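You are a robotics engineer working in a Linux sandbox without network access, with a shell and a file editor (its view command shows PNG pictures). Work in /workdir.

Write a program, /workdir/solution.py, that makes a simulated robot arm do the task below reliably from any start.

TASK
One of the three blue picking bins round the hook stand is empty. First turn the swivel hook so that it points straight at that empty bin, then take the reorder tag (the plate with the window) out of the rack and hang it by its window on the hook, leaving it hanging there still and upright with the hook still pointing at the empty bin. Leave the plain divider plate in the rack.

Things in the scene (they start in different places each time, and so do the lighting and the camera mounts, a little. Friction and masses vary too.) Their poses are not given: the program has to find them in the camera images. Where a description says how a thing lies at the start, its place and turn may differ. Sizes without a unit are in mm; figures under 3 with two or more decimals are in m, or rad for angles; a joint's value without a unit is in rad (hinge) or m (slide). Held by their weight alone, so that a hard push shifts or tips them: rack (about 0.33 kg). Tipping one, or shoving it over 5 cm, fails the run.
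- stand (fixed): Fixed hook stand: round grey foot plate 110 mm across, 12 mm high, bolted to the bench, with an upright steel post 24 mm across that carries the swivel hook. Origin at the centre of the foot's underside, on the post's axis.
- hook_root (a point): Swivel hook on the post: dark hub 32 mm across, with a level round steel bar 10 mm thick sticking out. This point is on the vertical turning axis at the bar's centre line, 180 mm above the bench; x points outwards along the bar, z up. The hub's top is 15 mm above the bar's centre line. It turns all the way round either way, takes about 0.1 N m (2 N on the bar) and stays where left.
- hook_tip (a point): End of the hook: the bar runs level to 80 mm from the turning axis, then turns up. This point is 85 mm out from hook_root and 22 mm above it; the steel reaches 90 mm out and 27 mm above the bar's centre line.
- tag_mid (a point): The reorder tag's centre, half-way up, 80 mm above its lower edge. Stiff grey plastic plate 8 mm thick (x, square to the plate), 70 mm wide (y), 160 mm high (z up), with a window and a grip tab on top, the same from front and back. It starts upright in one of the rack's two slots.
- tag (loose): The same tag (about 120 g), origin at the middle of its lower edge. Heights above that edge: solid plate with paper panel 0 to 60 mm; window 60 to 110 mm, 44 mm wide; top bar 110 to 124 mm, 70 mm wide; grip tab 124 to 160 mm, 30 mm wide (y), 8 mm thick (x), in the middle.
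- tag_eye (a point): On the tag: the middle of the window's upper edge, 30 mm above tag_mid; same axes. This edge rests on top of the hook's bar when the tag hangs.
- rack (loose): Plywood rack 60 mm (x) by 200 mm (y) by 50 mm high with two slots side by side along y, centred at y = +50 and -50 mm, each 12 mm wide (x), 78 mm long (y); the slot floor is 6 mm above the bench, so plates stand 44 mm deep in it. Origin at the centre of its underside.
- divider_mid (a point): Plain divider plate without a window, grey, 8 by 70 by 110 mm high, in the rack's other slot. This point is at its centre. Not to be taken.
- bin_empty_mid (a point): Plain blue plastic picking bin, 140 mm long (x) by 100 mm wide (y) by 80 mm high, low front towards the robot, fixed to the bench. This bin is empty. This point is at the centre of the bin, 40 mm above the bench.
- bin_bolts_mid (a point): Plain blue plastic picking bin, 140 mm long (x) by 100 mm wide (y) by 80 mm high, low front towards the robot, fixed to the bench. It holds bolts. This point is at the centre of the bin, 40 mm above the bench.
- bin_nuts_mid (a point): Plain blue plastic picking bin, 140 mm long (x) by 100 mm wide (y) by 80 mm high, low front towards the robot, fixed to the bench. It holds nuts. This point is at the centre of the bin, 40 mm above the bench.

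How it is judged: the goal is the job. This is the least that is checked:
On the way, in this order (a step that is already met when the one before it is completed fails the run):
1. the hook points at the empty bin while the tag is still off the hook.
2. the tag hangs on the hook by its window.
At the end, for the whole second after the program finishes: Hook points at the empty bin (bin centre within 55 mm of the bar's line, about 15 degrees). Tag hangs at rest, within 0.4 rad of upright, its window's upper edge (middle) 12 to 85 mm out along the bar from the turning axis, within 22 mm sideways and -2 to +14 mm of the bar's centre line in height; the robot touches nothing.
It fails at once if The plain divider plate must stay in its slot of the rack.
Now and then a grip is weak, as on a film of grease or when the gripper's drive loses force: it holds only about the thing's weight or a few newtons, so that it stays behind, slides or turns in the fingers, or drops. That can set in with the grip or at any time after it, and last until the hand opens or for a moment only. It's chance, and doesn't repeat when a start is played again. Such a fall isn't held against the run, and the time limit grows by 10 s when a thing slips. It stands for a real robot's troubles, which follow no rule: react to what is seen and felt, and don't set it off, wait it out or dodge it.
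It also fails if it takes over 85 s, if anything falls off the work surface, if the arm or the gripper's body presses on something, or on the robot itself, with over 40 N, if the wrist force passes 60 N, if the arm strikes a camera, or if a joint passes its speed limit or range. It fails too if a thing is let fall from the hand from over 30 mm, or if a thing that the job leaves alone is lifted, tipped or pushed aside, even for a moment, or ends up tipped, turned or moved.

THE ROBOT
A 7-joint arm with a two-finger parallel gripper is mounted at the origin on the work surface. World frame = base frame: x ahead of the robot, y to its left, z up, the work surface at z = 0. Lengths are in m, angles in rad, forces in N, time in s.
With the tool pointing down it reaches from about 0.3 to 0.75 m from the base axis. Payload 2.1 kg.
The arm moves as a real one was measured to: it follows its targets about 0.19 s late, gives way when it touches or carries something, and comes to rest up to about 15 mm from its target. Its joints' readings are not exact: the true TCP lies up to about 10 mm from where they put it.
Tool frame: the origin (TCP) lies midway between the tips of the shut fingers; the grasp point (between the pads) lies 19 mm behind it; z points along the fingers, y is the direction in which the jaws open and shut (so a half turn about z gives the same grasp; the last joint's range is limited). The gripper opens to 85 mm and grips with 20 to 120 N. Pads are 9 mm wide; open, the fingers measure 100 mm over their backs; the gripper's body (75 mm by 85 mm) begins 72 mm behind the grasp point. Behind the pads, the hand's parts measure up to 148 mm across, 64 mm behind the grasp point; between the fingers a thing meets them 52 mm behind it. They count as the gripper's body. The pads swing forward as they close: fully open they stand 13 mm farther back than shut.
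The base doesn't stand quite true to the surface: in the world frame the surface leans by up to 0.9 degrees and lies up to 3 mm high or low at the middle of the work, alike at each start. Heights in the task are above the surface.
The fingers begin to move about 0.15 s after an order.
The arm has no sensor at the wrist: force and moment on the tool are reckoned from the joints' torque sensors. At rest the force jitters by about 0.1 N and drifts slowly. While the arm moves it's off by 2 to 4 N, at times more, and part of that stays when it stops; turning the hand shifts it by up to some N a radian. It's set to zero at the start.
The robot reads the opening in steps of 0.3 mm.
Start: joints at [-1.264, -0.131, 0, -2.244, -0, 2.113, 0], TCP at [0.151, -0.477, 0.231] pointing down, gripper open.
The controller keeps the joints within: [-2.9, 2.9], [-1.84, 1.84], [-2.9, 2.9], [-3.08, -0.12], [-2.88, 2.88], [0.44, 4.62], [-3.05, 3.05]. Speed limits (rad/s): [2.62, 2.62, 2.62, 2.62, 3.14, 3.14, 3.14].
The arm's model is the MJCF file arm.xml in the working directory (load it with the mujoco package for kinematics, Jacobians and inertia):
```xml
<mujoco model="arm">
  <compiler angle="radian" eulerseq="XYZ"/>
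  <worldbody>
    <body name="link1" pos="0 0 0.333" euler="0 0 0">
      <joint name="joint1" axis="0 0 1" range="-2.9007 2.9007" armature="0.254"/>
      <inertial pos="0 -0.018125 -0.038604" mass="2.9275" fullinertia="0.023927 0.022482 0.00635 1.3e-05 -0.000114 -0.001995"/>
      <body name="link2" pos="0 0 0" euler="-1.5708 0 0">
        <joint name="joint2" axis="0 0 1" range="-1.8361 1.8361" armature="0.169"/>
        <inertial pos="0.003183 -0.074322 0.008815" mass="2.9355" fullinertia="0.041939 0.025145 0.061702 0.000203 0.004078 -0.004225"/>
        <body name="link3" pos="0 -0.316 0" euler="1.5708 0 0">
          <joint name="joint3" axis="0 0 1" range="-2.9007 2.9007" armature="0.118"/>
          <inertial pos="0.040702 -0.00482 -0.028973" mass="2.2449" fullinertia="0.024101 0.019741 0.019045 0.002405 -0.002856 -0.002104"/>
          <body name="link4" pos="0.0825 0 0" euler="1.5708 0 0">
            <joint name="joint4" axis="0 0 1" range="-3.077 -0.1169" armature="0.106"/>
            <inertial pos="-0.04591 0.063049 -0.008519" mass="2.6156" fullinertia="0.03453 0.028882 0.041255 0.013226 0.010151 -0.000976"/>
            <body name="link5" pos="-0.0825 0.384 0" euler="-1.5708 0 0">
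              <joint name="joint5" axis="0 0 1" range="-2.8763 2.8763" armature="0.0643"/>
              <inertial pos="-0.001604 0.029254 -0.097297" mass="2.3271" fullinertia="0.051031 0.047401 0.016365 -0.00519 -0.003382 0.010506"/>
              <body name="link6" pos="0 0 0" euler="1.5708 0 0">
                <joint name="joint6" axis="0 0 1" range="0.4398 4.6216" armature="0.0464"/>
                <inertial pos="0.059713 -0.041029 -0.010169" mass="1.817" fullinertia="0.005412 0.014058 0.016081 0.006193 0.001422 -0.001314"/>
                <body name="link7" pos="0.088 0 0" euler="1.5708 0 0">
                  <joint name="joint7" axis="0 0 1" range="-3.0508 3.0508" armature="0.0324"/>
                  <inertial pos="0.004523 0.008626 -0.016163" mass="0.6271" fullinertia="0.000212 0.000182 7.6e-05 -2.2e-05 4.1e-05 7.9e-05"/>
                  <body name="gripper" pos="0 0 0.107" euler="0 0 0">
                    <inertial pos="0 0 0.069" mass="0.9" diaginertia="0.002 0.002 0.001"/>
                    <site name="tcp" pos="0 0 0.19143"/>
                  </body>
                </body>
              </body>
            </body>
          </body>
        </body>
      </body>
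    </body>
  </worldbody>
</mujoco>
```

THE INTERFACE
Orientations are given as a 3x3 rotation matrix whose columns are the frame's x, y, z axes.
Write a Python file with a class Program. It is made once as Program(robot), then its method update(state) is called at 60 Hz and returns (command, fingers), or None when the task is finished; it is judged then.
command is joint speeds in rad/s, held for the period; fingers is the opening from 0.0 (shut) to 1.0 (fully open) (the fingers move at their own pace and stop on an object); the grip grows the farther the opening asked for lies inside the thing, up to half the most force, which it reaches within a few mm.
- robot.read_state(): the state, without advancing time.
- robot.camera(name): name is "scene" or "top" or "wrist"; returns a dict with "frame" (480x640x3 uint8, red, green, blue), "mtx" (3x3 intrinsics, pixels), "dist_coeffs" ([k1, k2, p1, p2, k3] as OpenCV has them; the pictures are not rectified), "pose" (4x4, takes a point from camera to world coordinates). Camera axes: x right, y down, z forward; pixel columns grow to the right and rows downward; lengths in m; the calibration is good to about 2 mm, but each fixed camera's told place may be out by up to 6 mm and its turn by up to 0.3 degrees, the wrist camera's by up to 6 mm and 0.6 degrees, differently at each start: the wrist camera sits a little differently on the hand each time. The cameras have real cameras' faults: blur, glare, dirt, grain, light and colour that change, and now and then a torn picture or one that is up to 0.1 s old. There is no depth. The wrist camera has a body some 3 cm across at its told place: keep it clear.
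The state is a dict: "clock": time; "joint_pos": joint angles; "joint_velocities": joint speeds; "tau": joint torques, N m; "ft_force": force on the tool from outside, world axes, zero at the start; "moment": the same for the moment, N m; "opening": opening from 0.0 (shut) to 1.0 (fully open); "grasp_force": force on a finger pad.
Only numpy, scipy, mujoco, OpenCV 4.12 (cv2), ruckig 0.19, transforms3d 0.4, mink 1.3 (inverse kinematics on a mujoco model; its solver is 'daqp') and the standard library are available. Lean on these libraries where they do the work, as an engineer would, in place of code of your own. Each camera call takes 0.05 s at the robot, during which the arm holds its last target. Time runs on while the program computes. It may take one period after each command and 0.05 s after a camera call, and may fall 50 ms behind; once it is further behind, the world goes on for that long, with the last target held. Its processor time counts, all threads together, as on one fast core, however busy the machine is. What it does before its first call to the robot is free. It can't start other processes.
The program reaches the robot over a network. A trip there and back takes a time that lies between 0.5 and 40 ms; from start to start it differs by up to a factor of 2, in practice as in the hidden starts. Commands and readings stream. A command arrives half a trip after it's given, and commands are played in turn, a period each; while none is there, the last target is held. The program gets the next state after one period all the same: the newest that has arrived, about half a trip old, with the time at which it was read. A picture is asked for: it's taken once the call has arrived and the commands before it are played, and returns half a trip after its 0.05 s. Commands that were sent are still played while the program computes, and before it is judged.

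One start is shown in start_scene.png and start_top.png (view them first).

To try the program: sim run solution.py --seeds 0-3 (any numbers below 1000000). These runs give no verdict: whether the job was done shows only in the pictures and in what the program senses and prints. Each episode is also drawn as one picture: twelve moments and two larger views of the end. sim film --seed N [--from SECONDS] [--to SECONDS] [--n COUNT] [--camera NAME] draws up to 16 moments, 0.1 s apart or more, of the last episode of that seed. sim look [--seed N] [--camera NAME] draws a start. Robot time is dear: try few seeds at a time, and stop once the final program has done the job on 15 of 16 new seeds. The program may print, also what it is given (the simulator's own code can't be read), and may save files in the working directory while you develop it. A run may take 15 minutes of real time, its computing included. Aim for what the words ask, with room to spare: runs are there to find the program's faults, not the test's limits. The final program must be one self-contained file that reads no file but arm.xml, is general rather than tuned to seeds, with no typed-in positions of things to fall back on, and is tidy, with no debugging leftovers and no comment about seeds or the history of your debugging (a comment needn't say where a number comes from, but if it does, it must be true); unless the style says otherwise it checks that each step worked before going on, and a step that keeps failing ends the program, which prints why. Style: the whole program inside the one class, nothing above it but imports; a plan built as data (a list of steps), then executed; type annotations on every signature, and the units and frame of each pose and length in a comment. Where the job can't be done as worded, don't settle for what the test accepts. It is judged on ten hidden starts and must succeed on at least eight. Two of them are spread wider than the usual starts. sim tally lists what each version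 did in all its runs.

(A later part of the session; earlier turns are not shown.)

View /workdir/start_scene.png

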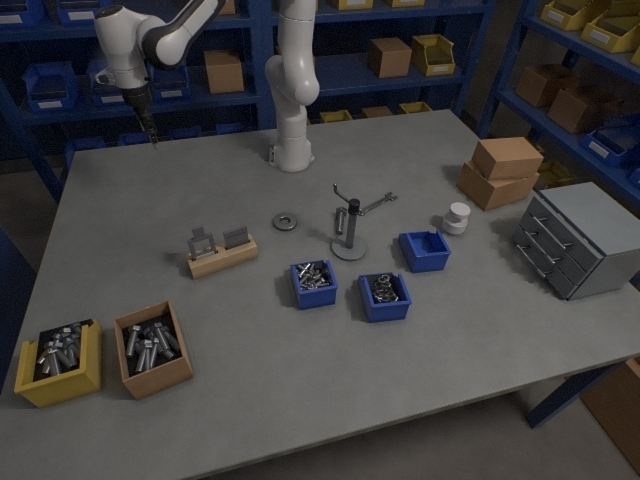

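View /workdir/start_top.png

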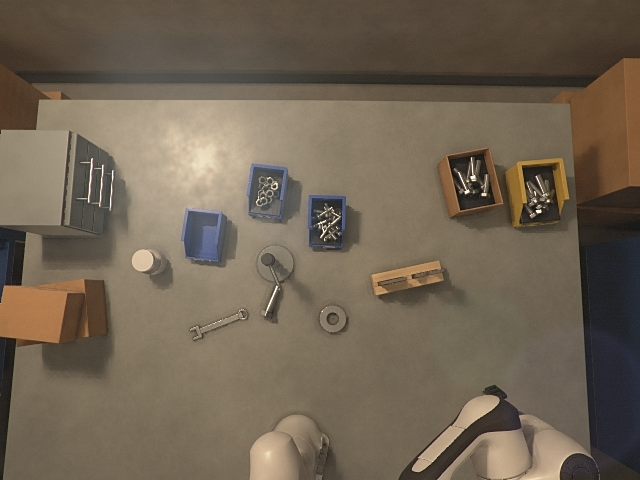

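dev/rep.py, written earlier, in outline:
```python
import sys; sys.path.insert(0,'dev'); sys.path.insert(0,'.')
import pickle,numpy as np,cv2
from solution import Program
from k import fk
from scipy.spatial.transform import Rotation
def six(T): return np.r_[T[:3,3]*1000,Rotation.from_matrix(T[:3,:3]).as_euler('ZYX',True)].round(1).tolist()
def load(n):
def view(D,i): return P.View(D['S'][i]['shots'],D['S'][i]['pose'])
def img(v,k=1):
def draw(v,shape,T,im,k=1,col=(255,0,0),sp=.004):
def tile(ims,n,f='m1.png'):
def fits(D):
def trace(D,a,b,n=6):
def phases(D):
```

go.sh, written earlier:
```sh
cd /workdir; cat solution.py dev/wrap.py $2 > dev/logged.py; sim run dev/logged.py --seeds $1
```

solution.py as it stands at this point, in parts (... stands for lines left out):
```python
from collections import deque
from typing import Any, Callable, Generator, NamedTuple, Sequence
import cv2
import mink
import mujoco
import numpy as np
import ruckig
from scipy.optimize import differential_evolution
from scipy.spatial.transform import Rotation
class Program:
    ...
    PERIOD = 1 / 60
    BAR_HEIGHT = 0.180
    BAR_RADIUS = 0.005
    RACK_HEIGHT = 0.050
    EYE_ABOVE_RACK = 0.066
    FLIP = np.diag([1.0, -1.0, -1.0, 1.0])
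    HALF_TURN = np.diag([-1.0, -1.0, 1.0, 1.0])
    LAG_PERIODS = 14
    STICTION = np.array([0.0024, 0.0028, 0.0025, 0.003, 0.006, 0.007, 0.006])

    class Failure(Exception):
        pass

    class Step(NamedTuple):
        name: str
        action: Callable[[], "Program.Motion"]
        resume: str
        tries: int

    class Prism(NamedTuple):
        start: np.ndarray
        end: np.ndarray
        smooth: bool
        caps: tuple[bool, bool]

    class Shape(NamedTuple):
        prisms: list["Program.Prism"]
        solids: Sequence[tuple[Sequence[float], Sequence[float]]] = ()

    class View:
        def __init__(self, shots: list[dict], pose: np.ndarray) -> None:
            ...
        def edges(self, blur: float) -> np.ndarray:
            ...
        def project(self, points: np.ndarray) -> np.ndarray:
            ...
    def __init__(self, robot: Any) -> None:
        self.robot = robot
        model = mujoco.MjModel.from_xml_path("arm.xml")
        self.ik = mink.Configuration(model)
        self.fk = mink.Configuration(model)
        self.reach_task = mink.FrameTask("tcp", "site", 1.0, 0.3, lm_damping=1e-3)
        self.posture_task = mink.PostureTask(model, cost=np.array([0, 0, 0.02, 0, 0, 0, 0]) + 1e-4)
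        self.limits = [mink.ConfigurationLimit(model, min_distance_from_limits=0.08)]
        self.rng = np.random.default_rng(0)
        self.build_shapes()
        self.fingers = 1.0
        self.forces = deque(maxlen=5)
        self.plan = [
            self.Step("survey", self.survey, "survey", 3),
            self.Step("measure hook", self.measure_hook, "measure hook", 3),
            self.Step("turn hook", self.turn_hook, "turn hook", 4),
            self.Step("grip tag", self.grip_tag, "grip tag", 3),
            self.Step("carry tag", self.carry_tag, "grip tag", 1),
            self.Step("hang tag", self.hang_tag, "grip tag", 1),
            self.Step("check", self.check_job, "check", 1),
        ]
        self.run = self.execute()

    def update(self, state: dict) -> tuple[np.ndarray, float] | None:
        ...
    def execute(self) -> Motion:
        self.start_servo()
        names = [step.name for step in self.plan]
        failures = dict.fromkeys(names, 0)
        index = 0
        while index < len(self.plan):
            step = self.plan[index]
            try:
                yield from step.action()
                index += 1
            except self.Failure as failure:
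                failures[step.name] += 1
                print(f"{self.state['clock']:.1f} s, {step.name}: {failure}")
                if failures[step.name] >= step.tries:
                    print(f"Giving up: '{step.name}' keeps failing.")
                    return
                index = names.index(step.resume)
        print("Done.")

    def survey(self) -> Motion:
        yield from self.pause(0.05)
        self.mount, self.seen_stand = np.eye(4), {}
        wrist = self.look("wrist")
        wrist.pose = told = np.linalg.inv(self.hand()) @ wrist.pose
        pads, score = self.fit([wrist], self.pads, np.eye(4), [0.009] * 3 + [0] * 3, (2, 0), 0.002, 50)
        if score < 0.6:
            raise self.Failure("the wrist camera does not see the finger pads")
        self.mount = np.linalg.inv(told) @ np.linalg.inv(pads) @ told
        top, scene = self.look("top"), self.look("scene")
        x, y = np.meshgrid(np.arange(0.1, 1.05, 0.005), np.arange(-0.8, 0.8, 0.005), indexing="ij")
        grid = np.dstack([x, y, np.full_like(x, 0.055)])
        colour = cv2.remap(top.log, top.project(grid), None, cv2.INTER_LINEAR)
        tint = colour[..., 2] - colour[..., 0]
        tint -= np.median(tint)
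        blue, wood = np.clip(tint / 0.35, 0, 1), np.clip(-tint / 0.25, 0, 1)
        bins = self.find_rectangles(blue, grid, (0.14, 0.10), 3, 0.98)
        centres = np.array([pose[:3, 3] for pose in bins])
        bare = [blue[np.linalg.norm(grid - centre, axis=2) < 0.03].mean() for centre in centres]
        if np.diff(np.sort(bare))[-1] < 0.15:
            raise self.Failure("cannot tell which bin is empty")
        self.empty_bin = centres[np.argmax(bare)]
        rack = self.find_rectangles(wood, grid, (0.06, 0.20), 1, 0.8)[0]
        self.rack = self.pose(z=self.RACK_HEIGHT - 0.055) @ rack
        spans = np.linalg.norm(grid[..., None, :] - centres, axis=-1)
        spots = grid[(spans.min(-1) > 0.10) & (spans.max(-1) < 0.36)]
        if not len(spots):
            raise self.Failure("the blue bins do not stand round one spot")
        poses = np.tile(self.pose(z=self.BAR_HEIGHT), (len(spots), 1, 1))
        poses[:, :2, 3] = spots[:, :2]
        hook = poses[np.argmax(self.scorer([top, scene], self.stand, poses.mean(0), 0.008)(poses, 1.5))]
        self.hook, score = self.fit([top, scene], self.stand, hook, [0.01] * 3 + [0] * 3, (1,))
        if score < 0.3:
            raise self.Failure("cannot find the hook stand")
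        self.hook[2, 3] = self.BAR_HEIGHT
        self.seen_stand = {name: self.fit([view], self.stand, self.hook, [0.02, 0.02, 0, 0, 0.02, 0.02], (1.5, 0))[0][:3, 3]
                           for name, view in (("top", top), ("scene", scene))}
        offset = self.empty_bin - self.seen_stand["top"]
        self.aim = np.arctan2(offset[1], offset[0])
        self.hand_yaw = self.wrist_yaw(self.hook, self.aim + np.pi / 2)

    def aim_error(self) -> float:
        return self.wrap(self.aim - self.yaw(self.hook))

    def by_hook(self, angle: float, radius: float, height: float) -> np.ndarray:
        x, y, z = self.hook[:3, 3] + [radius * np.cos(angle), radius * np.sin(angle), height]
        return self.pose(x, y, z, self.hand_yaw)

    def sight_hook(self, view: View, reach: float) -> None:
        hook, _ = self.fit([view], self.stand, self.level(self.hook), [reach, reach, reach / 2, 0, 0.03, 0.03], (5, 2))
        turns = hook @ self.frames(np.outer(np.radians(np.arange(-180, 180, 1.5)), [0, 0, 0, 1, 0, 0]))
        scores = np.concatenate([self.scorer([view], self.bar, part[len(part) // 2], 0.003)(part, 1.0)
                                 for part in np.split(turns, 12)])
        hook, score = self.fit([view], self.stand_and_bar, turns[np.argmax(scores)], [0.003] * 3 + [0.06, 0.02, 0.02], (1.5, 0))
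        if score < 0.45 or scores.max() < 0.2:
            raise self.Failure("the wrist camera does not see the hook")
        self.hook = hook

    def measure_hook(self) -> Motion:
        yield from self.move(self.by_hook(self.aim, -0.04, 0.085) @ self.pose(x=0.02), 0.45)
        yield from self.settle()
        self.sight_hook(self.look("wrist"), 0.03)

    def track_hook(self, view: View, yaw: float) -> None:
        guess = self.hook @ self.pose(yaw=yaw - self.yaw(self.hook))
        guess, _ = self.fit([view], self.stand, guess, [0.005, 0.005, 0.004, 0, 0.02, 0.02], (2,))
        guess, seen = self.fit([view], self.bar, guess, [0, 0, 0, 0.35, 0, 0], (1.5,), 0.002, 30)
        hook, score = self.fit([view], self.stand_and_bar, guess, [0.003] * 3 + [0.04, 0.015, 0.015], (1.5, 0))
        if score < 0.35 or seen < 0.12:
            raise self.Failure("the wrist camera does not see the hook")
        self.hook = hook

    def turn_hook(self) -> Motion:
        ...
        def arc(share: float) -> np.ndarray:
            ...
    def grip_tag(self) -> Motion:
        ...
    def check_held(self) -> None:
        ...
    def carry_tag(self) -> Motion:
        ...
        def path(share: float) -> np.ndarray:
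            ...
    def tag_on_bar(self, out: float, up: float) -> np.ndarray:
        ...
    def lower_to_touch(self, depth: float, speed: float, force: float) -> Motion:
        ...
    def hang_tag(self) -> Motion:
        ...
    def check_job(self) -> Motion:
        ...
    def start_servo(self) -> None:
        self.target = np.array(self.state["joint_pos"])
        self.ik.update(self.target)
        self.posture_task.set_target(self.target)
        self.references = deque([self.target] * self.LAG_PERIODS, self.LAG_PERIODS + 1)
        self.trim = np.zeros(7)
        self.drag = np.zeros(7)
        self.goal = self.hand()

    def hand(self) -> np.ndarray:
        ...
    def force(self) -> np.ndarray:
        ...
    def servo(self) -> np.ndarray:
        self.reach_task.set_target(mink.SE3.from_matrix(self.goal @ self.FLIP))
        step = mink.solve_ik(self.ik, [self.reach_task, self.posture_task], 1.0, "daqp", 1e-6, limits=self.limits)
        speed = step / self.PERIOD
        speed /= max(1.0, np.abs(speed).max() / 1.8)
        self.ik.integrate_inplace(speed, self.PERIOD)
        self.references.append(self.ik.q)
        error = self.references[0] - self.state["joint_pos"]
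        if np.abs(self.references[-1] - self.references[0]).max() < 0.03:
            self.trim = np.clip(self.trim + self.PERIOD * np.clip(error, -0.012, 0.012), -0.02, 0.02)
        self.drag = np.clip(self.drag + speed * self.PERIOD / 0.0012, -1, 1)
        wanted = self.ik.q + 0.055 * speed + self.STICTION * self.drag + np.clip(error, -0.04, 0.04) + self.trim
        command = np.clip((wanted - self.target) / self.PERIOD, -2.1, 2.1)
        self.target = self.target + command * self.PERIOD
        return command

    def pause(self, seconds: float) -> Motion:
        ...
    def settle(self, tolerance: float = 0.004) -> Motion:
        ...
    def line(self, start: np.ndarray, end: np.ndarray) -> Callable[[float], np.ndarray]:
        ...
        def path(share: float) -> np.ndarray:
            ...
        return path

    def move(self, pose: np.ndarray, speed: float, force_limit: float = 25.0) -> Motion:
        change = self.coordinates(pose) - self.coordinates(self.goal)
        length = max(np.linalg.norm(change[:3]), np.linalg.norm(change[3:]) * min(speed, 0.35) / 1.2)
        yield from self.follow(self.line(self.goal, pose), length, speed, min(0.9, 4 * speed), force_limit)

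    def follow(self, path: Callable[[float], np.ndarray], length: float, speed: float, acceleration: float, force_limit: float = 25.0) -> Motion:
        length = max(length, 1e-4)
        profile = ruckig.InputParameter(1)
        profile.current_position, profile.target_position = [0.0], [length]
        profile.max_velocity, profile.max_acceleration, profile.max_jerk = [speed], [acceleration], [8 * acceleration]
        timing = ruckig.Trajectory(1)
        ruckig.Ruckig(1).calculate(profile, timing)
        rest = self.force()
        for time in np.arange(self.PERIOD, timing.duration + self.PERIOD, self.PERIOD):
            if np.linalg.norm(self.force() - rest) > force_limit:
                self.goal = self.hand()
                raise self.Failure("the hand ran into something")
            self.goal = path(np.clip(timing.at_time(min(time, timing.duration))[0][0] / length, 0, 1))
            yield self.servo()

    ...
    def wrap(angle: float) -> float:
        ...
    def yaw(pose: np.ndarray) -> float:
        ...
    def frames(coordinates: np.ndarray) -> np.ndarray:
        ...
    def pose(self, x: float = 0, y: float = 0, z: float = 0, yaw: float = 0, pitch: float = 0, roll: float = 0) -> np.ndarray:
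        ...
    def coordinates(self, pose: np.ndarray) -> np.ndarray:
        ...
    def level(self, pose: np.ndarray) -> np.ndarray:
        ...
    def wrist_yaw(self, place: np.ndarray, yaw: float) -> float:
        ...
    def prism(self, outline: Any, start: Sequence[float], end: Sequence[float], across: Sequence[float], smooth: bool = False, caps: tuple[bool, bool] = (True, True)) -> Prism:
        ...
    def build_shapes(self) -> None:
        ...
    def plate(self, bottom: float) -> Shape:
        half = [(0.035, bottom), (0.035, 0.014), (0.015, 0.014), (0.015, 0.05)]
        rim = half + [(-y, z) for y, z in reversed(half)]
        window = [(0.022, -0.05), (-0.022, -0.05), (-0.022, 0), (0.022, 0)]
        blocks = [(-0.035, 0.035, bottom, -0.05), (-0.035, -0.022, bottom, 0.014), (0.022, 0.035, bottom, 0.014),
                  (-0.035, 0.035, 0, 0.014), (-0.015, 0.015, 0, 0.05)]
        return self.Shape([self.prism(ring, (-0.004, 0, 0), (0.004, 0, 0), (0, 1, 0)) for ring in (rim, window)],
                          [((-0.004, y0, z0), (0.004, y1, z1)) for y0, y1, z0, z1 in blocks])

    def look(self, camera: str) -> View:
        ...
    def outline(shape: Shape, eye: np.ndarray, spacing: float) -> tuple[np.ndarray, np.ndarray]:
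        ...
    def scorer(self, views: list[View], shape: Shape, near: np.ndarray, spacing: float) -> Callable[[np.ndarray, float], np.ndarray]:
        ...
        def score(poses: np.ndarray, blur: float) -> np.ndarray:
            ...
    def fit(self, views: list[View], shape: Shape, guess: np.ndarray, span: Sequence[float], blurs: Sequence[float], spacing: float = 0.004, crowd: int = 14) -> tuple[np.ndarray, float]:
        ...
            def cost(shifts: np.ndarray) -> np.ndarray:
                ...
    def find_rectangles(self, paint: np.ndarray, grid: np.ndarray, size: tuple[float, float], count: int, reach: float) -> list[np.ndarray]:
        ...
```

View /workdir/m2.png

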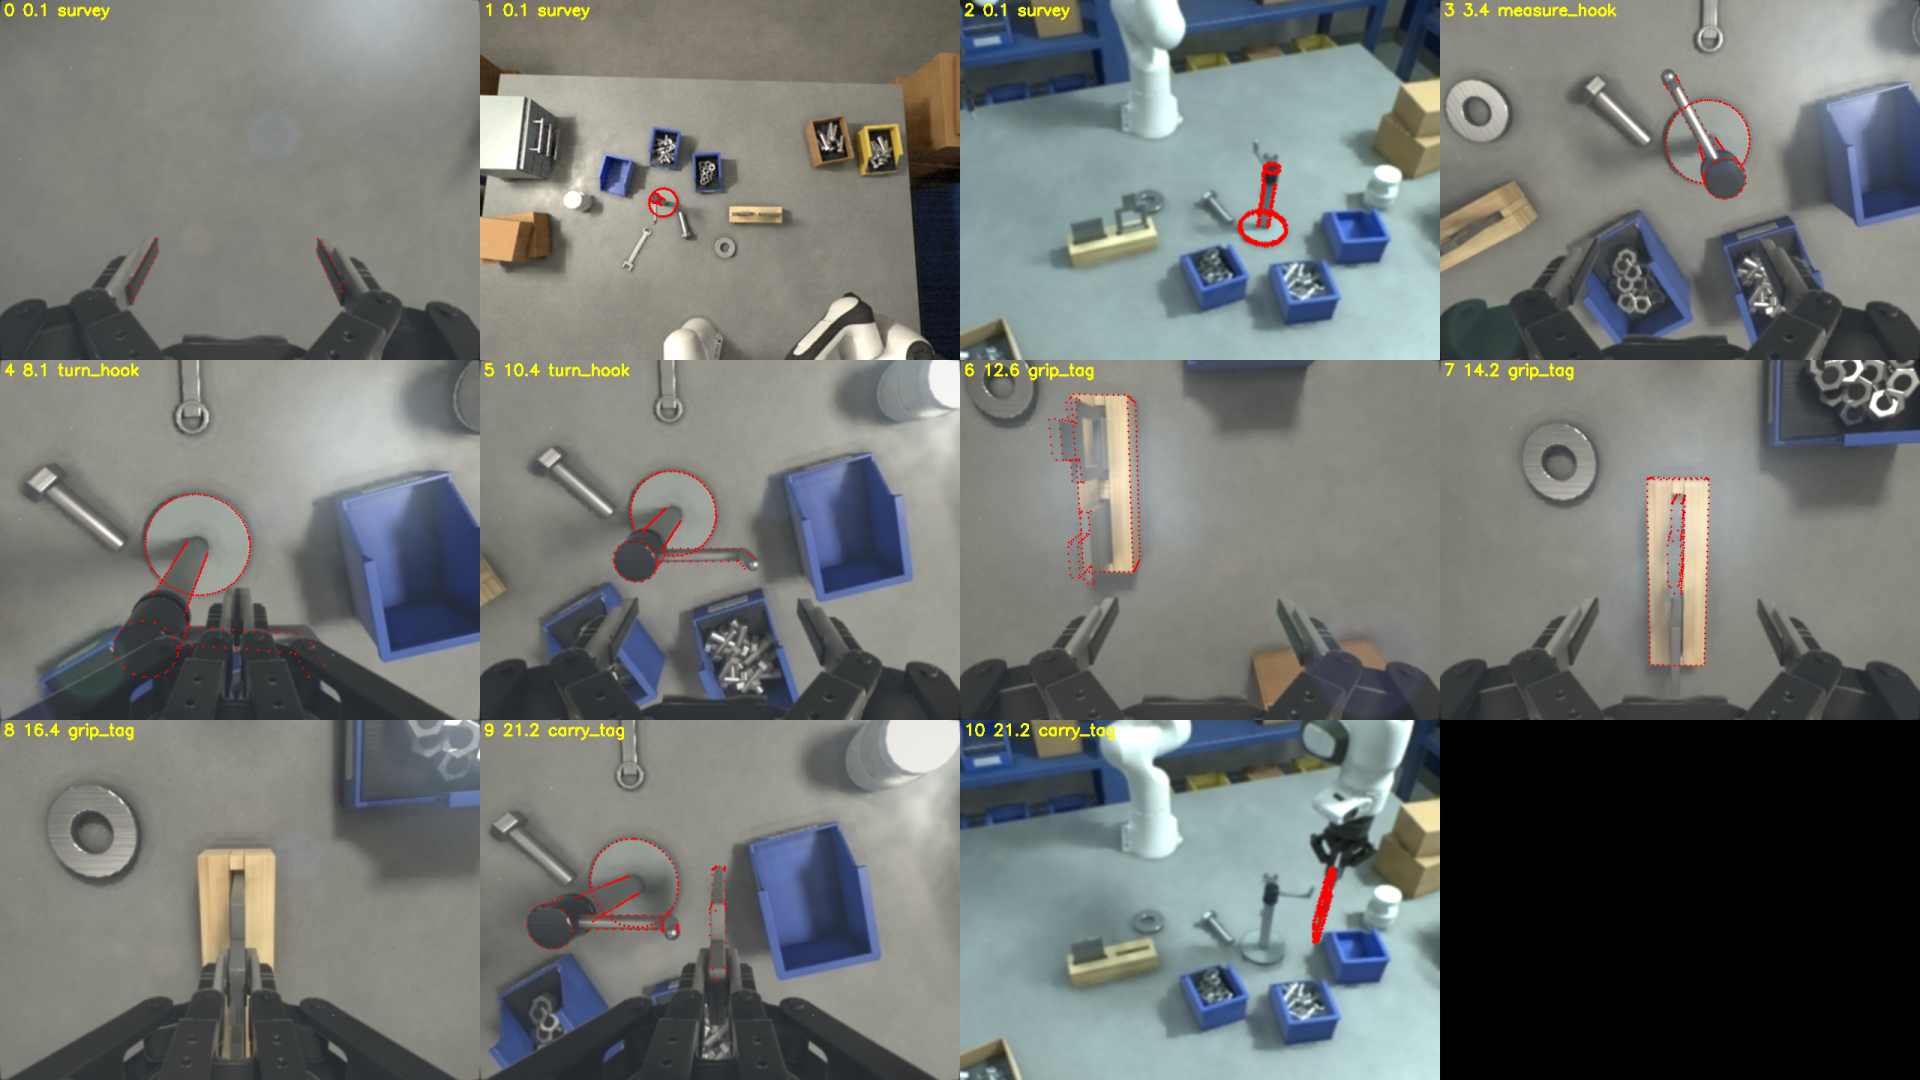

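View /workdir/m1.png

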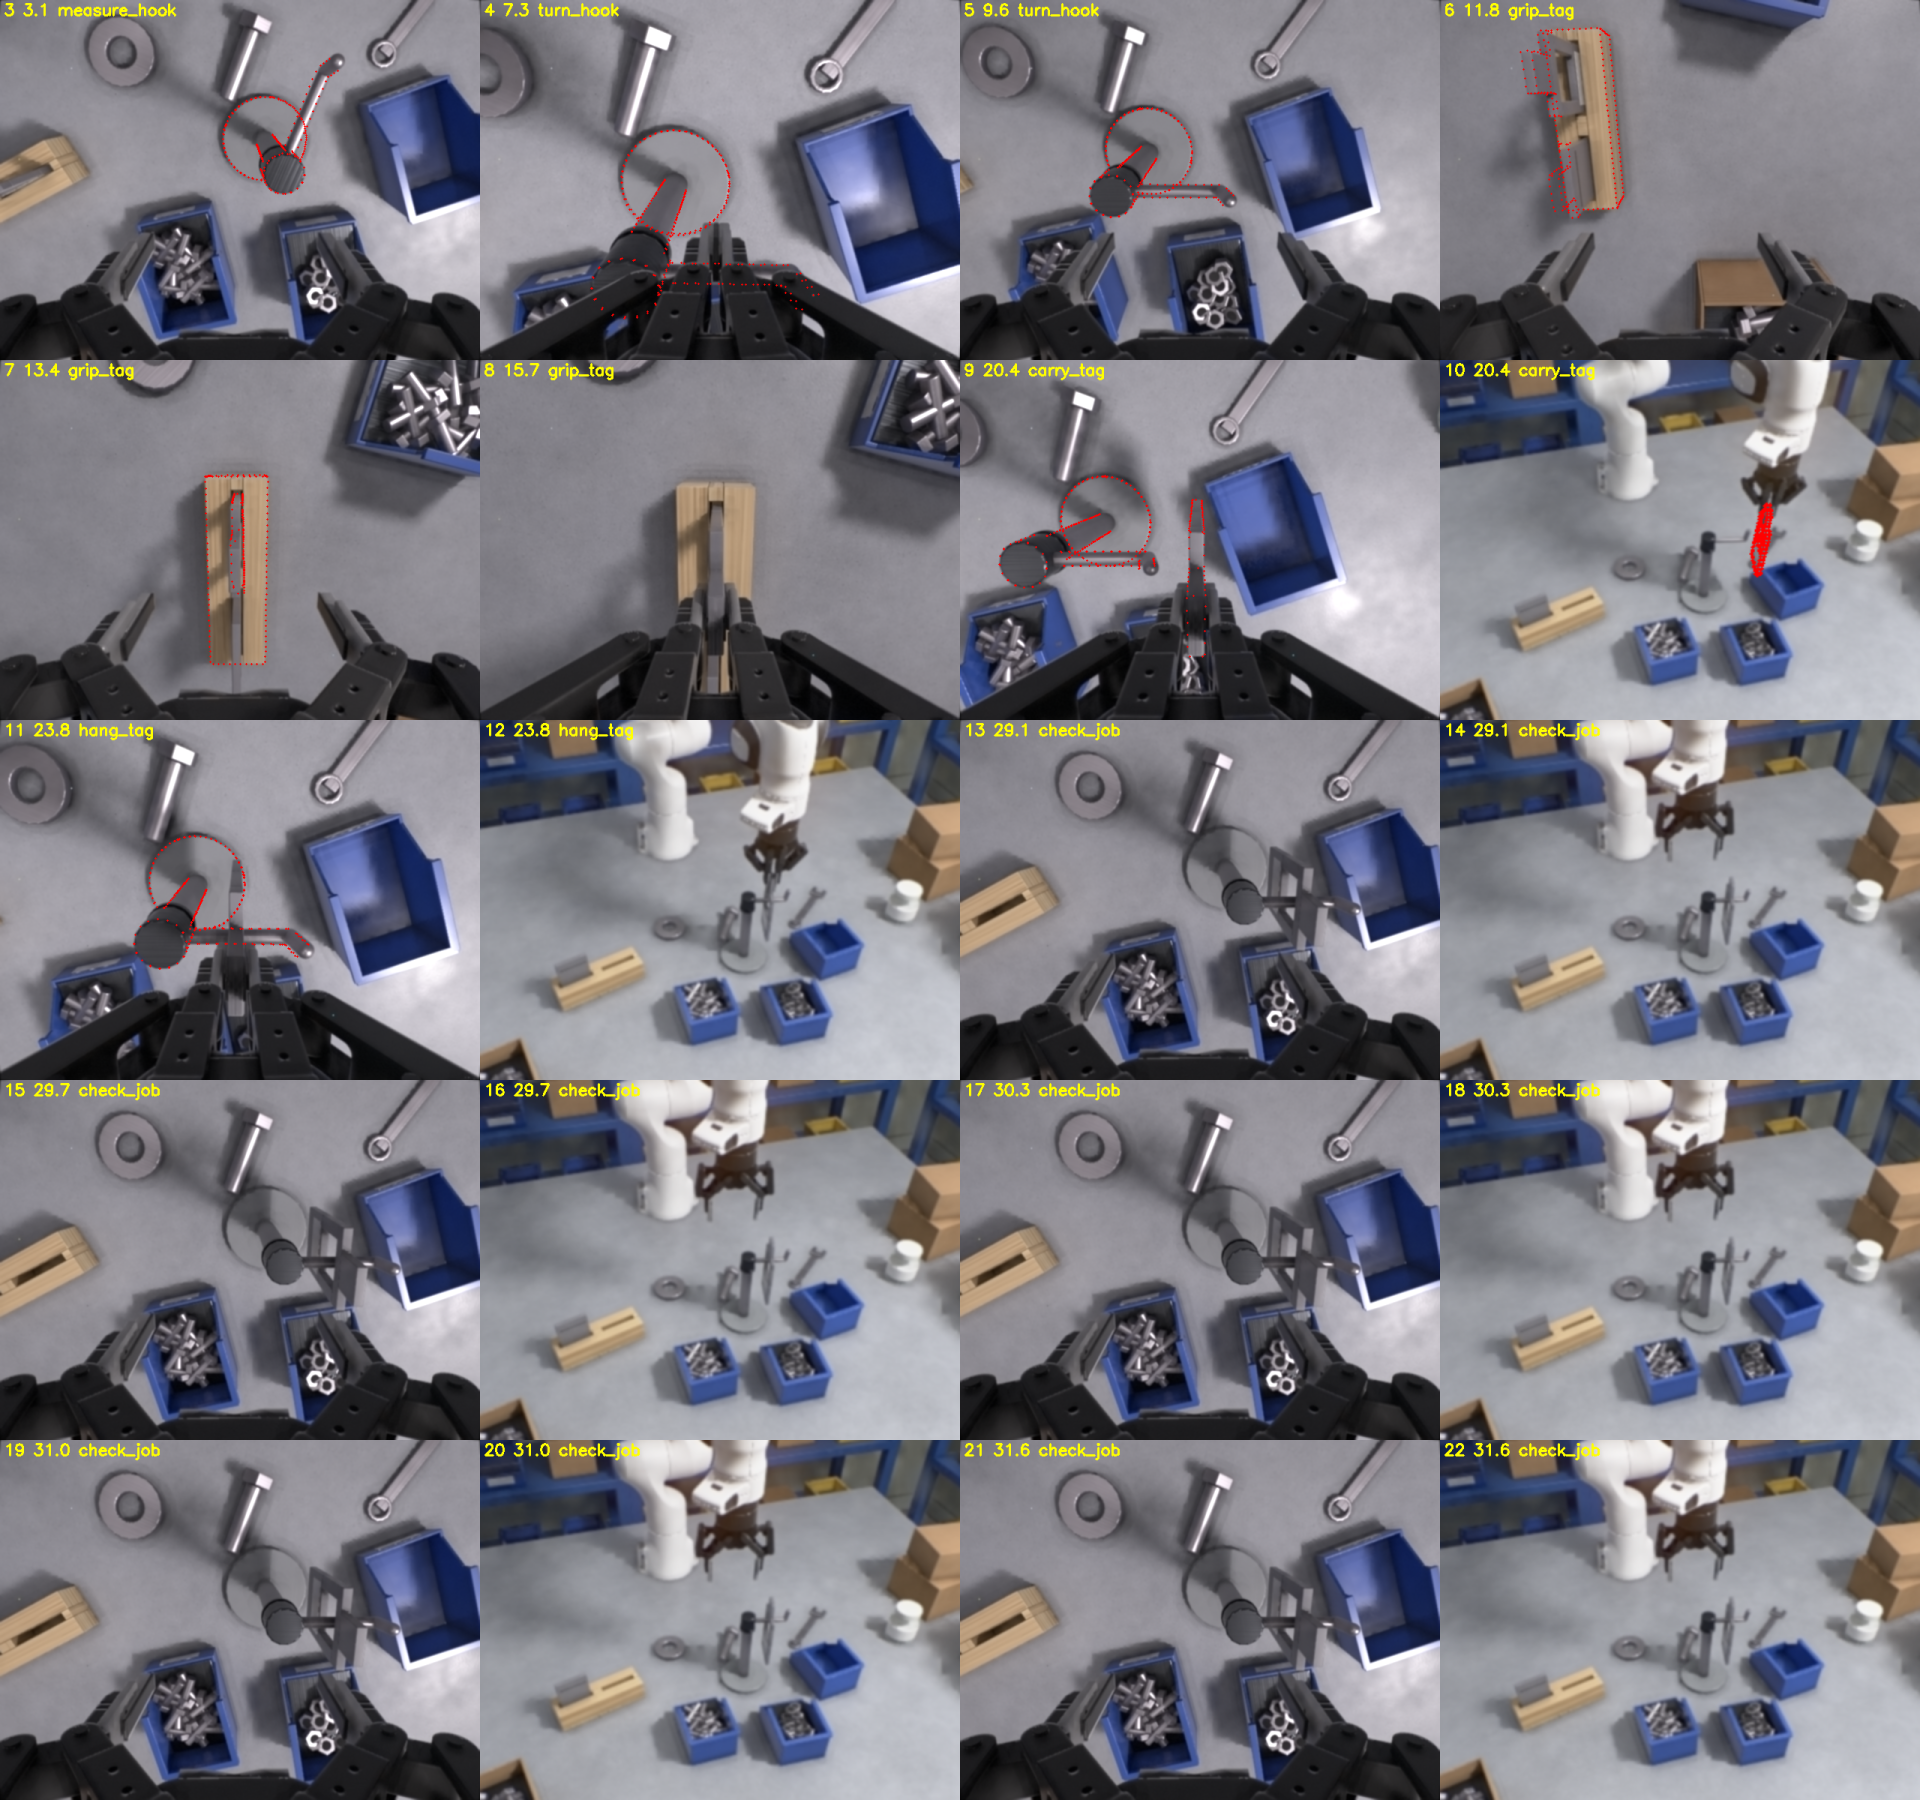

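```bash
cd /workdir; python3 - <<'E'
import sys; sys.path.insert(0,'dev')
from rep import *
for n in ('791180','937535','241014'):
    D=load(n);H=[f for f in D['F'] if f['by']=='sight_hook' and f['shape']=='stand_and_bar']
    for a,b in zip(H,H[1:]):
        X=np.array([(np.linalg.inv(P.level(b['T']))@fk(l['st']['joint_pos']))[:3,3] for l in D['L'] if a['t']<l['st']['clock']<b['t']]);X=X[(X[:,2]<0)&(X[:,0]>0.03)]
        print(n,six(a['T']),six(b['T']),(X[np.argmin(abs(X[:,1]))]*1000).round(1))
D=load('791180');v=view(D,11);S=D['S'][11];T,s=P.fit([v],P.tag_shape,S['hand']@S['hold'],[0,.025,.025,0,0,.05],(2,1,0),.002);print(s)
y,z=np.meshgrid(np.arange(-.05,.05,.00025),np.arange(.06,-.12,-.00025));ims=[]
def rect(v,T,x): return cv2.remap(img(v),v.project(np.dstack([y*0+x,y,z])@T[:3,:3].T+T[:3,3]),None,cv2.INTER_CUBIC)
ims.append(rect(v,T,.004))
D=load('241014');v=view(D,13);T,s=P.fit([v],P.tag_shape,P.level(D['S'][13]['hook'])@P.pose(.048,0,.005),[.01,.006,.004,.1,.05,.1],(3,1,0),.002);print(s,six(np.linalg.inv(P.level(D['S'][13]['hook']))@T))
ims.append(rect(v,T,-.004))
for i in (13,15,17,19,21): v=view(D,i);T,s=P.fit([v],P.tag_shape,T,[.003,.003,0,.03,.03,.05],(1,0),.002);print(s,six(np.linalg.inv(P.level(D['S'][13]['hook']))@T))
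for im in ims:
    for k in range(0,720,40): cv2.line(im,(0,k),(20,k),(255,0,0));cv2.putText(im,str(60-k//4),(22,k+4),0,.4,(255,0,0))
tile(ims,2)
E
```

View /workdir/m1.png

```text
791180 [489.9, 169.8, 178.9, 169.8, 0.3, -0.4] [487.3, 170.7, 180.0, 17.9, -0.9, -0.0] [ 51.2  17.8 -13.6]
791180 [487.3, 170.7, 180.0, 17.9, -0.9, -0.0] [487.1, 170.3, 178.9, 23.6, -0.9, 0.0] [49.9 -8.5 -9.9]
937535 [513.9, 143.0, 178.2, -178.9, 0.9, -0.3] [511.7, 142.9, 178.2, 61.8, -1.1, -0.4] [ 46.3  18.  -13.6]
241014 [510.1, 47.5, 174.0, 144.1, 0.7, 0.1] [507.3, 48.0, 180.0, 74.8, 0.1, -1.0] [ 44.1  17.4 -19.8]
0.8793126940727234
0.7541651129722595 [47.3, -4.8, 2.5, -0.1, 0.4, 1.5]
0.7543747425079346 [47.3, -4.7, 2.5, -0.1, 0.4, 1.6]
0.748192310333252 [47.3, -4.8, 2.5, -0.1, 0.4, 1.6]
0.7490790486335754 [47.3, -4.7, 2.5, -0.1, 0.4, 1.5]
0.7441888451576233 [47.3, -4.7, 2.5, -0.1, 0.4, 1.5]
0.7477041482925415 [47.3, -4.8, 2.5, -0.1, 0.4, 1.5]
```

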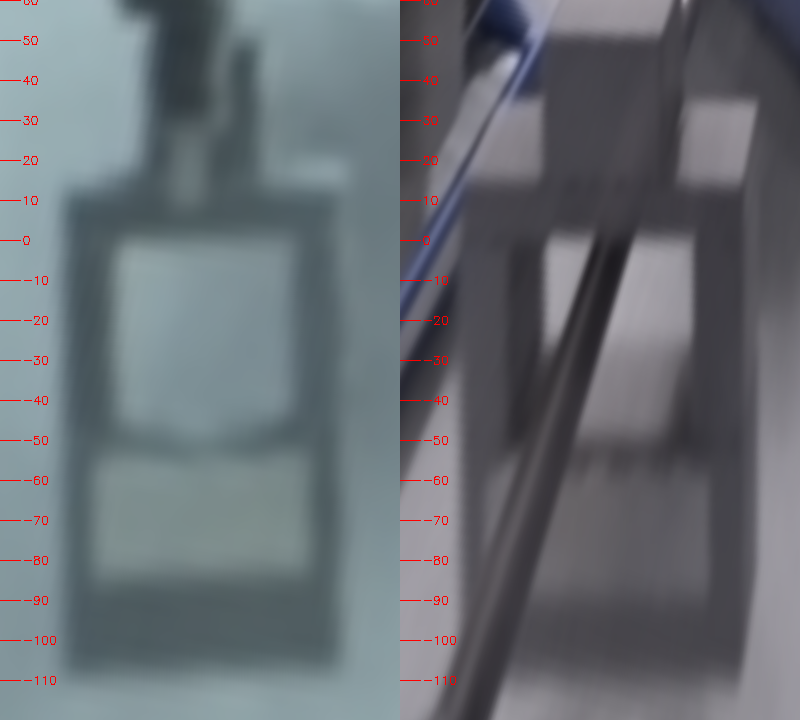

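```bash
cd /workdir; python3 - <<'E'
s=open('solution.py').read()
def sub(a,b,new):
    global s
    i=s.index(a);j=s.index(b,i);s=s[:i]+new+s[j:]
def rep(a,b):
    global s
    assert a in s,a; s=s.replace(a,b)
sub("    class Failure","    class Prism",'''    class Failure(Exception):
        pass

    class TagLost(Failure):
        pass

    class Step(NamedTuple):
        name: str
        action: Callable[[], "Program.Motion"]
        tries: int
        on_failure: str
        on_loss: str = ""

''')
sub("        self.plan = [","        self.run =",'''        self.hold = None
        self.lost_at = None
        self.hook_heights = []
        self.plan = [
            self.Step("survey", self.survey, 3, "survey"),
            self.Step("find hook", self.find_hook, 3, "find hook"),
            self.Step("turn hook", self.turn_hook, 4, "find hook"),
            self.Step("find tag", self.find_tag, 3, "find tag"),
            self.Step("grip tag", self.grip_tag, 4, "find tag", "find tag"),
            self.Step("lift tag", self.lift_tag, 4, "find tag", "find tag"),
            self.Step("carry tag", self.carry_tag, 3, "carry tag", "find tag"),
            self.Step("line up", self.line_up, 4, "line up", "check"),
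            self.Step("thread", self.thread, 4, "line up", "check"),
            self.Step("release", self.release, 3, "release", "check"),
            self.Step("check", self.check, 3, "turn hook"),
        ]
''')
rep("index = names.index(step.resume)","index = names.index(step.on_loss if isinstance(failure, self.TagLost) else step.on_failure)")
sub("    def sight_hook","    # Motion",'''    def sight_hook(self, view: View, reach: float, swing: float) -> None:
        guess, _ = self.fit([view], self.stand, self.hook, [reach, reach, 0.004, 0, 0.02, 0.02], (5, 2), crowd=20)
        turns = guess @ self.frames(np.outer(np.linspace(-swing, swing, 240), [0, 0, 0, 1, 0, 0]))
        scores = np.concatenate([self.scorer([view], self.bar, sector[10], 0.003)(sector, 1.0) for sector in np.split(turns, 12)])
        hook, score = self.fit([view], self.stand_and_bar, turns[np.argmax(scores)], [0.004, 0.004, 0.008, 0.06, 0.02, 0.02], (1.2, 0), crowd=20)
        if score < 0.45 or scores.max() < 0.2:
            raise self.Failure("the wrist camera does not see the hook")
        self.hook_heights.append(hook[2, 3])
        hook[2, 3] = np.median(self.hook_heights)
        self.hook = hook

    def find_hook(self) -> Motion:
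        yield from self.rise()
        self.fingers = 1.0
        yield from self.move(self.by_hook(self.aim, -0.04, 0.095) @ self.pose(x=0.02), 0.45)
        yield from self.settle()
        self.sight_hook(self.look("wrist"), 0.03, np.pi)

    def rise(self, height: float = 0.225) -> Motion:
        if self.goal[2, 3] < height:
            yield from self.move(self.pose(z=height - self.goal[2, 3]) @ self.goal, 0.2)

    def turn_hook(self) -> Motion:
        if abs(self.aim_error()) < self.AIM_TOLERANCE:
            return
        radius, depth = 0.055, -0.018
        sense = np.sign(self.aim_error())
        start = self.yaw(self.hook) - sense * np.arcsin(0.032 / radius)
        end = self.yaw(self.hook) + self.aim_error() - sense * np.arcsin(0.0177 / radius)
        self.fingers = 0.0
        yield from self.move(self.by_hook(start, radius, 0.045), 0.25)
        yield from self.settle()
        yield from self.move(self.by_hook(start, radius, depth), 0.1, 8.0)

        def arc(share: float) -> np.ndarray:
            return self.by_hook(start + share * (end - start), radius, depth)
        yield from self.follow(arc, abs(end - start) * radius, 0.07, 0.12, 12.0)
        yield from self.settle(0.002)
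        yield from self.move(self.by_hook(end - sense * 0.2, radius, depth), 0.15)
        yield from self.rise()
        self.fingers = 1.0
        yield from self.move(self.by_hook(self.aim, 0.06, 0.07), 0.2)
        yield from self.settle()
        self.sight_hook(self.look("wrist"), 0.008, np.pi)
        if abs(self.aim_error()) > self.AIM_TOLERANCE:
            raise self.Failure(f"the hook is {np.degrees(self.aim_error()):.0f} degrees off the empty bin")

    def find_tag(self) -> Motion:
        self.hold, self.fingers = None, 1.0
        yield from self.pause(0.3 * (self.state["opening"] < 0.5))
        yield from self.rise()
        if self.lost_at is None or np.linalg.norm(self.lost_at - self.rack[:2, 3]) < 0.1:
            if (yield from self.find_tag_in_rack()):
                return
        if self.lost_at is None:
            raise self.Failure("the tag is in neither slot of the rack")
        yield from self.find_fallen_tag()

    def find_tag_in_rack(self) -> Motion:
        yaw = self.yaw(self.rack) + np.pi / 2
        yaw += np.pi * (abs(self.wrap(yaw - self.hand_yaw)) > np.pi / 2)
        self.rack = self.pose(*self.rack[:3, 3], yaw + np.pi / 2)
        yield from self.move(self.pose(*self.rack[:2, 3], 0.25, yaw) @ self.pose(0.04, 0.11), 0.45)
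        yield from self.settle()
        view = self.look("wrist")
        self.rack, score = self.fit([view], self.rack_shape, self.rack, [0.025, 0.025, 0.01, 0.15, 0.02, 0.02], (5, 2, 0), 0.006, 25)
        if score < 0.5:
            raise self.Failure("the wrist camera does not see the rack")
        slots = [self.level(self.rack) @ self.pose(y=y, z=self.EYE_ABOVE_RACK) for y in (0.05, -0.05)]
        fits = [self.fit([view], self.tag_head, slot, [0.006, 0.005, 0, 0.03, 0.03, 0], (1.5, 0)) for slot in slots]
        best = int(fits[1][1] > fits[0][1])
        if fits[best][1] < fits[1 - best][1] + 0.1 or fits[best][1] < 0.4:
            return False
        self.grip = self.pose(z=0.012, yaw=-np.pi / 2)
        yield from self.move(self.level(fits[best][0]) @ self.pose(z=0.065) @ self.grip, 0.25)
        yield from self.settle()
        view = self.look("wrist")
        in_rack = np.linalg.inv(self.rack) @ fits[best][0]
        self.rack, _ = self.fit([view], self.rack_shape, self.rack, [0.006, 0.006, 0.003, 0.02, 0, 0], (2, 0), 0.006)
        tag, _ = self.fit([view], self.racked_tag, self.rack @ in_rack, [0.003, 0.002, 0, 0.02, 0.02, 0], (1.5, 0))
        self.tag = self.level(tag)
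        return True

    def find_fallen_tag(self) -> Motion:
        raise self.Failure("lost")
        yield

    def grip_tag(self) -> Motion:
        self.fingers = 0.4
        yield from self.move(self.tag @ self.grip, 0.1, 8.0)
        yield from self.settle(0.0015)
        self.fingers = 0.0
        yield from self.pause(0.55)
        self.hold = np.linalg.inv(self.hand()) @ self.tag
        self.hold[1, 3] = 0.0
        if self.state["grasp_force"] < 35:
            raise self.Failure("the grip is weak")

    def lift_tag(self) -> Motion:
        yield from self.move(self.pose(z=0.27 - self.goal[2, 3]) @ self.goal, 0.15, 10.0)

    def show_pose(self) -> np.ndarray:
        hand = self.tag_on_bar(0.13, 0.07)
        eye = (hand @ self.hold)[:3, 3]
        sight = self.scene_eye - eye
        askew = self.wrap(self.yaw(self.hook) - np.arctan2(sight[1], sight[0]))
        turn = np.clip(askew, -0.8, 0.8) - askew
        return self.pose(*eye, turn) @ self.pose(*-eye) @ hand

    def carry_tag(self) -> Motion:
        start, end = self.goal, self.show_pose()
        centre = complex(*self.hook[:2, 3])
        first, last = (complex(*pose[:2, 3]) - centre for pose in (start, end))
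        sweep = (np.angle(last) % (2 * np.pi)) - (np.angle(first) % (2 * np.pi))
        if abs(sweep) > 3.7:
            sweep = self.wrap(sweep)
        shares = np.linspace(0, 1, 200)
        track = (abs(last) + (abs(first) - abs(last)) * (1 - shares) ** 2) * np.exp(1j * (np.angle(first) + sweep * shares ** 2)) + centre
        lengths = np.r_[0, np.cumsum(abs(np.diff(track)))]
        line = self.line(start, end)

        def path(share: float) -> np.ndarray:
            pose, spot = line(share), np.interp(share * lengths[-1], lengths, track)
            pose[:2, 3] = spot.real, spot.imag
            return pose
        yield from self.follow(path, max(lengths[-1], self.distance(start, end, 0.28)), 0.28, 0.6, 12.0)

    def line_up(self) -> Motion:
        yield from self.move(self.show_pose(), 0.2)
        yield from self.settle()
        self.sight_hook(self.look("wrist"), 0.008, 0.6)
        expected = self.hand() @ self.hold
        pads = self.pose(z=0.03)
        tag, score = self.fit([self.look("scene")], self.tag_shape, expected @ self.pose(z=-0.014), [0, 0.012, 0.022, 0, 0, 0.25], (1.5, 0), 0.002, 50)
        slip = np.linalg.inv(expected) @ tag
        print("slip", (slip[:3, 3] * 1000).round(1), np.degrees(slip[2, 1]).round(1), round(score, 2))
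        if score > 0.35 and (slip[2, 3] < -0.004 or abs(slip[2, 1]) > 0.05):
            self.hold = self.hold @ slip
        yield from self.move(self.tag_on_bar(0.107, 0.038), 0.2, 8.0)
        yield from self.settle(0.002)

    def tag_on_bar(self, out: float, up: float, aside: float = 0.0, turn: float = 0.0) -> np.ndarray:
        tag = self.level(self.hook) @ self.pose(yaw=turn) @ self.pose(out, aside, up)
        hand = tag @ np.linalg.inv(self.hold)
        if abs(self.wrap(self.yaw(hand) - self.hand_yaw)) > np.pi / 2:
            hand = tag @ self.HALF_TURN @ np.linalg.inv(self.hold)
        return hand

    def lower_to_touch(self, depth: float, speed: float, force: float) -> Motion:
        rest = self.force()[2]
        for _ in range(round(depth / speed / self.PERIOD)):
            self.goal = self.pose(z=-speed * self.PERIOD) @ self.goal
            yield self.servo()
            if self.force()[2] - rest > force:
                self.goal[2, 3] = self.hand()[2, 3]
                return True
        return False

    def thread(self) -> Motion:
        try:
            yield from self.move(self.tag_on_bar(0.048, 0.038), 0.06, 5.0)
        except self.Failure:
            if self.hold is not None:
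                yield from self.move(self.tag_on_bar(0.115, 0.038), 0.06)
            raise
        yield from self.move(self.tag_on_bar(0.048, 0.022), 0.08, 8.0)

    def release(self) -> Motion:
        yield from self.settle()
        self.sight_hook(self.look("wrist"), 0.006, 0.5)
        if abs(self.aim_error()) > self.AIM_TOLERANCE:
            yield from self.move(self.tag_on_bar(0.048, 0.022, -np.sign(self.aim_error()) * -0.017, self.aim_error()), 0.04)
            yield from self.settle(0.002)
            self.hook = self.hook @ self.pose(yaw=self.aim_error())
            yield from self.move(self.tag_on_bar(0.048, 0.022), 0.06)
            yield from self.settle()
            self.sight_hook(self.look("wrist"), 0.006, 0.5)
        yield from self.move(self.tag_on_bar(0.048, 0.022), 0.08, 8.0)
        touched = yield from self.lower_to_touch(0.030, 0.02, 2.5)
        print("touch", touched, ((np.linalg.inv(self.level(self.hook)) @ self.hand() @ self.hold)[:3, 3] * 1000).round(1), np.degrees(self.aim_error()).round(1))
        yield from self.settle()
        self.hold, self.lost_at = None, self.hook[:2, 3]
        width = self.state["opening"]
        for opening in np.linspace(width, width + 0.06, 40):
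            self.fingers = opening
            yield self.servo()
        self.fingers = width + 0.25
        yield from self.pause(0.4)
        yield from self.move(self.goal @ self.pose(z=0.07), 0.15)

    def check(self) -> Motion:
        yield from self.rise(0.275)
        yield from self.find_hook()
        poses = deque(maxlen=3)
        guess, span = self.level(self.hook) @ self.pose(0.048, 0, 0.005), [0.032, 0.015, 0.003, 0.3, 0.08, 0.3]
        for _ in range(20):
            tag, score = self.fit([self.look("wrist")], self.tag_shape, guess, span, (3, 1, 0), 0.003, 25)
            if score < 0.45:
                raise self.Failure("the tag is not on the hook")
            print("hang", ((np.linalg.inv(self.level(self.hook)) @ tag)[:3, 3] * 1000).round(1), np.degrees(tag[2, :2]).round(1), round(score, 2), np.degrees(self.aim_error()).round(1))
            poses.append(tag @ [0, 0, -0.11, 1])
            if len(poses) == 3 and np.ptp(poses, axis=0).max() < 0.002:
                return
            guess, span = tag, [0.003, 0.005, 0, 0.05, 0.05, 0.15]
            yield from self.pause(0.1)

''')
rep("    LAG_PERIODS","    AIM_TOLERANCE = 0.09\n    LAG_PERIODS")
rep("""        top, scene = self.look("top"), self.look("scene")\n""","""        top, scene = self.look("top"), self.look("scene")\n        self.scene_eye = scene.pose[:3, 3]\n""")
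rep("""        self.reach_task.set_target(""","""        if self.hold is not None and self.state["opening"] < 0.03:
            self.lost_at, self.hold = (self.hand() @ self.hold)[:2, 3], None
            raise self.TagLost("the tag is no longer in the hand")
        self.reach_task.set_target(""")
sub("    def move(","    def follow",'''    def distance(self, start: np.ndarray, end: np.ndarray, speed: float) -> float:
        change = self.coordinates(end) - self.coordinates(start)
        return max(np.linalg.norm(change[:3]), np.linalg.norm(change[3:]) * min(speed, 0.35) / 1.2)

    def move(self, pose: np.ndarray, speed: float, force_limit: float = 20.0) -> Motion:
        yield from self.follow(self.line(self.goal, pose), self.distance(self.goal, pose, speed), speed, min(0.9, 4 * speed), force_limit)

''')
rep("""        return self.Shape([self.prism(ring, (-0.004, 0, 0), (0.004, 0, 0), (0, 1, 0)) for ring in (rim, window)],""","""        paper = [(0.028, -0.088), (0.028, -0.055), (-0.028, -0.055), (-0.028, -0.088)]
        rings = (rim, window, paper) if bottom < -0.088 else (rim, window)
        return self.Shape([self.prism(ring, (-0.004, 0, 0), (0.004, 0, 0), (0, 1, 0)) for ring in rings],""")
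open('solution.py','w').write(s)
E
cat > dev/drop.py <<'E'
Logged=Program
class Program(Logged):
    t0=None; dropped=False
    def update(s,st):
        r=super().update(st)
        if r is None: return r
        if s.t0 is None and s.where().startswith('lift_tag'):
            s.t0=st['clock']; s.delay=np.random.default_rng().uniform(1.0,7.0)
        if s.t0 and not s.dropped and st['clock']>s.t0+s.delay:
            if st['clock']<s.t0+s.delay+.45: return r[0],.108
            s.dropped=True; print('dropped after',round(s.delay,2),s.where())
        return r
E
cat dev/drop.py > dev/drop0.py; cat >> dev/drop0.py <<'E'
    def find_fallen_tag(s):
        yaw=s.wrist_yaw(s.goal,s.yaw(s.goal)) ; print(s.lost_at)
        for y in (.08,-.08):
            yield from s.move(s.pose(*(s.lost_at*.95),.34,yaw)@s.pose(.03,y),.4); yield from s.settle(); s.look('wrist')
        yield from s.move(s.pose(.151,-.477,.26,-1.264),.5); yield from s.settle(.01); s.look('top'); s.look('scene')
        s.plan[4:]=[]
E
bash dev/go.sh 4-9 dev/drop0.py
```

```text
seed 4: ran (38.58 s, 1.2 s of it while the program computed)
  peaks (forces smoothed over 0.04 s; joint_speed as a share of its limit): {'wrist_N': 14.81, 'joint_speed': 0.57}
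  printed:
    slip [ 0.  -7.6 -3. ] 0.7 0.68
    dropped after 5.22 thread/move/follow
    24.3 s, thread: the hand ran into something
    25.0 s, line up: the hand ran into something
    slip [ -0.   -2.5 -36.8] 7.9 0.85
    touch True [47.7 -0.3  3.5] 2.1
    hang [50.1 -1.5  7.8] [-0.1  2.3] 0.69 2.6
    hang [50.2 -1.5  7.8] [0.  1.9] 0.7 2.6
    hang [50.1 -1.6  7.8] [-0.1  2.4] 0.7 2.6
    Done.
    data/r_898911.pkl
seed 5: ran (32.85 s, 0.88 s of it while the program computed)
  peaks (forces smoothed over 0.04 s; joint_speed as a share of its limit): {'wrist_N': 4.82, 'joint_speed': 0.57}
  printed:
    slip [  0.  -11.1  -1.3] 0.5 0.61
    dropped after 4.3 line_up/settle
    23.5 s, line up: the tag is no longer in the hand
    25.4 s, check: the tag is not on the hook
    [0.56716445 0.07278919]
    Done.
    data/r_780814.pkl
seed 6: ran (31.45 s, 0.86 s of it while the program computed)
  peaks (forces smoothed over 0.04 s; joint_speed as a share of its limit): {'wrist_N': 4.08, 'joint_speed': 0.55}
  printed:
    slip [ 0.  -3.6 -8. ] 0.2 0.68
    dropped after 4.44 thread/move/follow
    22.1 s, thread: the tag is no longer in the hand
    24.0 s, check: the tag is not on the hook
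    [ 0.6031232  -0.02873689]
    Done.
    data/r_498884.pkl
seed 7: ran (27.72 s, 0.68 s of it while the program computed)
  peaks (forces smoothed over 0.04 s; joint_speed as a share of its limit): {'wrist_N': 4.4, 'joint_speed': 0.57}
  printed:
    dropped after 1.28 carry_tag/follow
    19.4 s, carry tag: the tag is no longer in the hand
    [ 0.46706983 -0.28943409]
    Done.
    data/r_460580.pkl
seed 8: ran (30.72 s, 1.06 s of it while the program computed)
  peaks (forces smoothed over 0.04 s; joint_speed as a share of its limit): {'wrist_N': 3.98, 'joint_speed': 0.57}
  printed:
    slip [ 0.  -9.9  2.1] 0.1 0.68
    dropped after 6.9 release/move/follow
    touch True [49.  -0.1 21.2] 4.8
    hang [48.3  2.3  8. ] [-0.  -2.8] 0.78 5.2
    hang [48.3  2.3  8. ] [-0.  -2.7] 0.78 5.2
    hang [48.3  2.3  8. ] [-0.  -2.8] 0.78 5.2
    Done.
    data/r_983792.pkl
seed 9: ran (37.77 s, 0.83 s of it while the program computed)
  peaks (forces smoothed over 0.04 s; joint_speed as a share of its limit): {'wrist_N': 4.21, 'joint_speed': 0.44}
  printed:
    12.4 s, turn hook: the hook is 11 degrees off the empty bin
    20.9 s, turn hook: the hook is 10 degrees off the empty bin
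    28.8 s, turn hook: the hook is 6 degrees off the empty bin
    36.2 s, turn hook: the hook is 6 degrees off the empty bin
    Giving up: 'turn hook' keeps failing.
    data/r_830746.pkl
seed 4 drawn, picture: /workdir/pics/film_27_4.png
seed 5 drawn, picture: /workdir/pics/film_27_5.png
seed 6 drawn, picture: /workdir/pics/film_27_6.png
seed 7 drawn, picture: /workdir/pics/film_27_7.png
seed 8 drawn, picture: /workdir/pics/film_27_8.png
seed 9 drawn, picture: /workdir/pics/film_27_9.png
6 run
```

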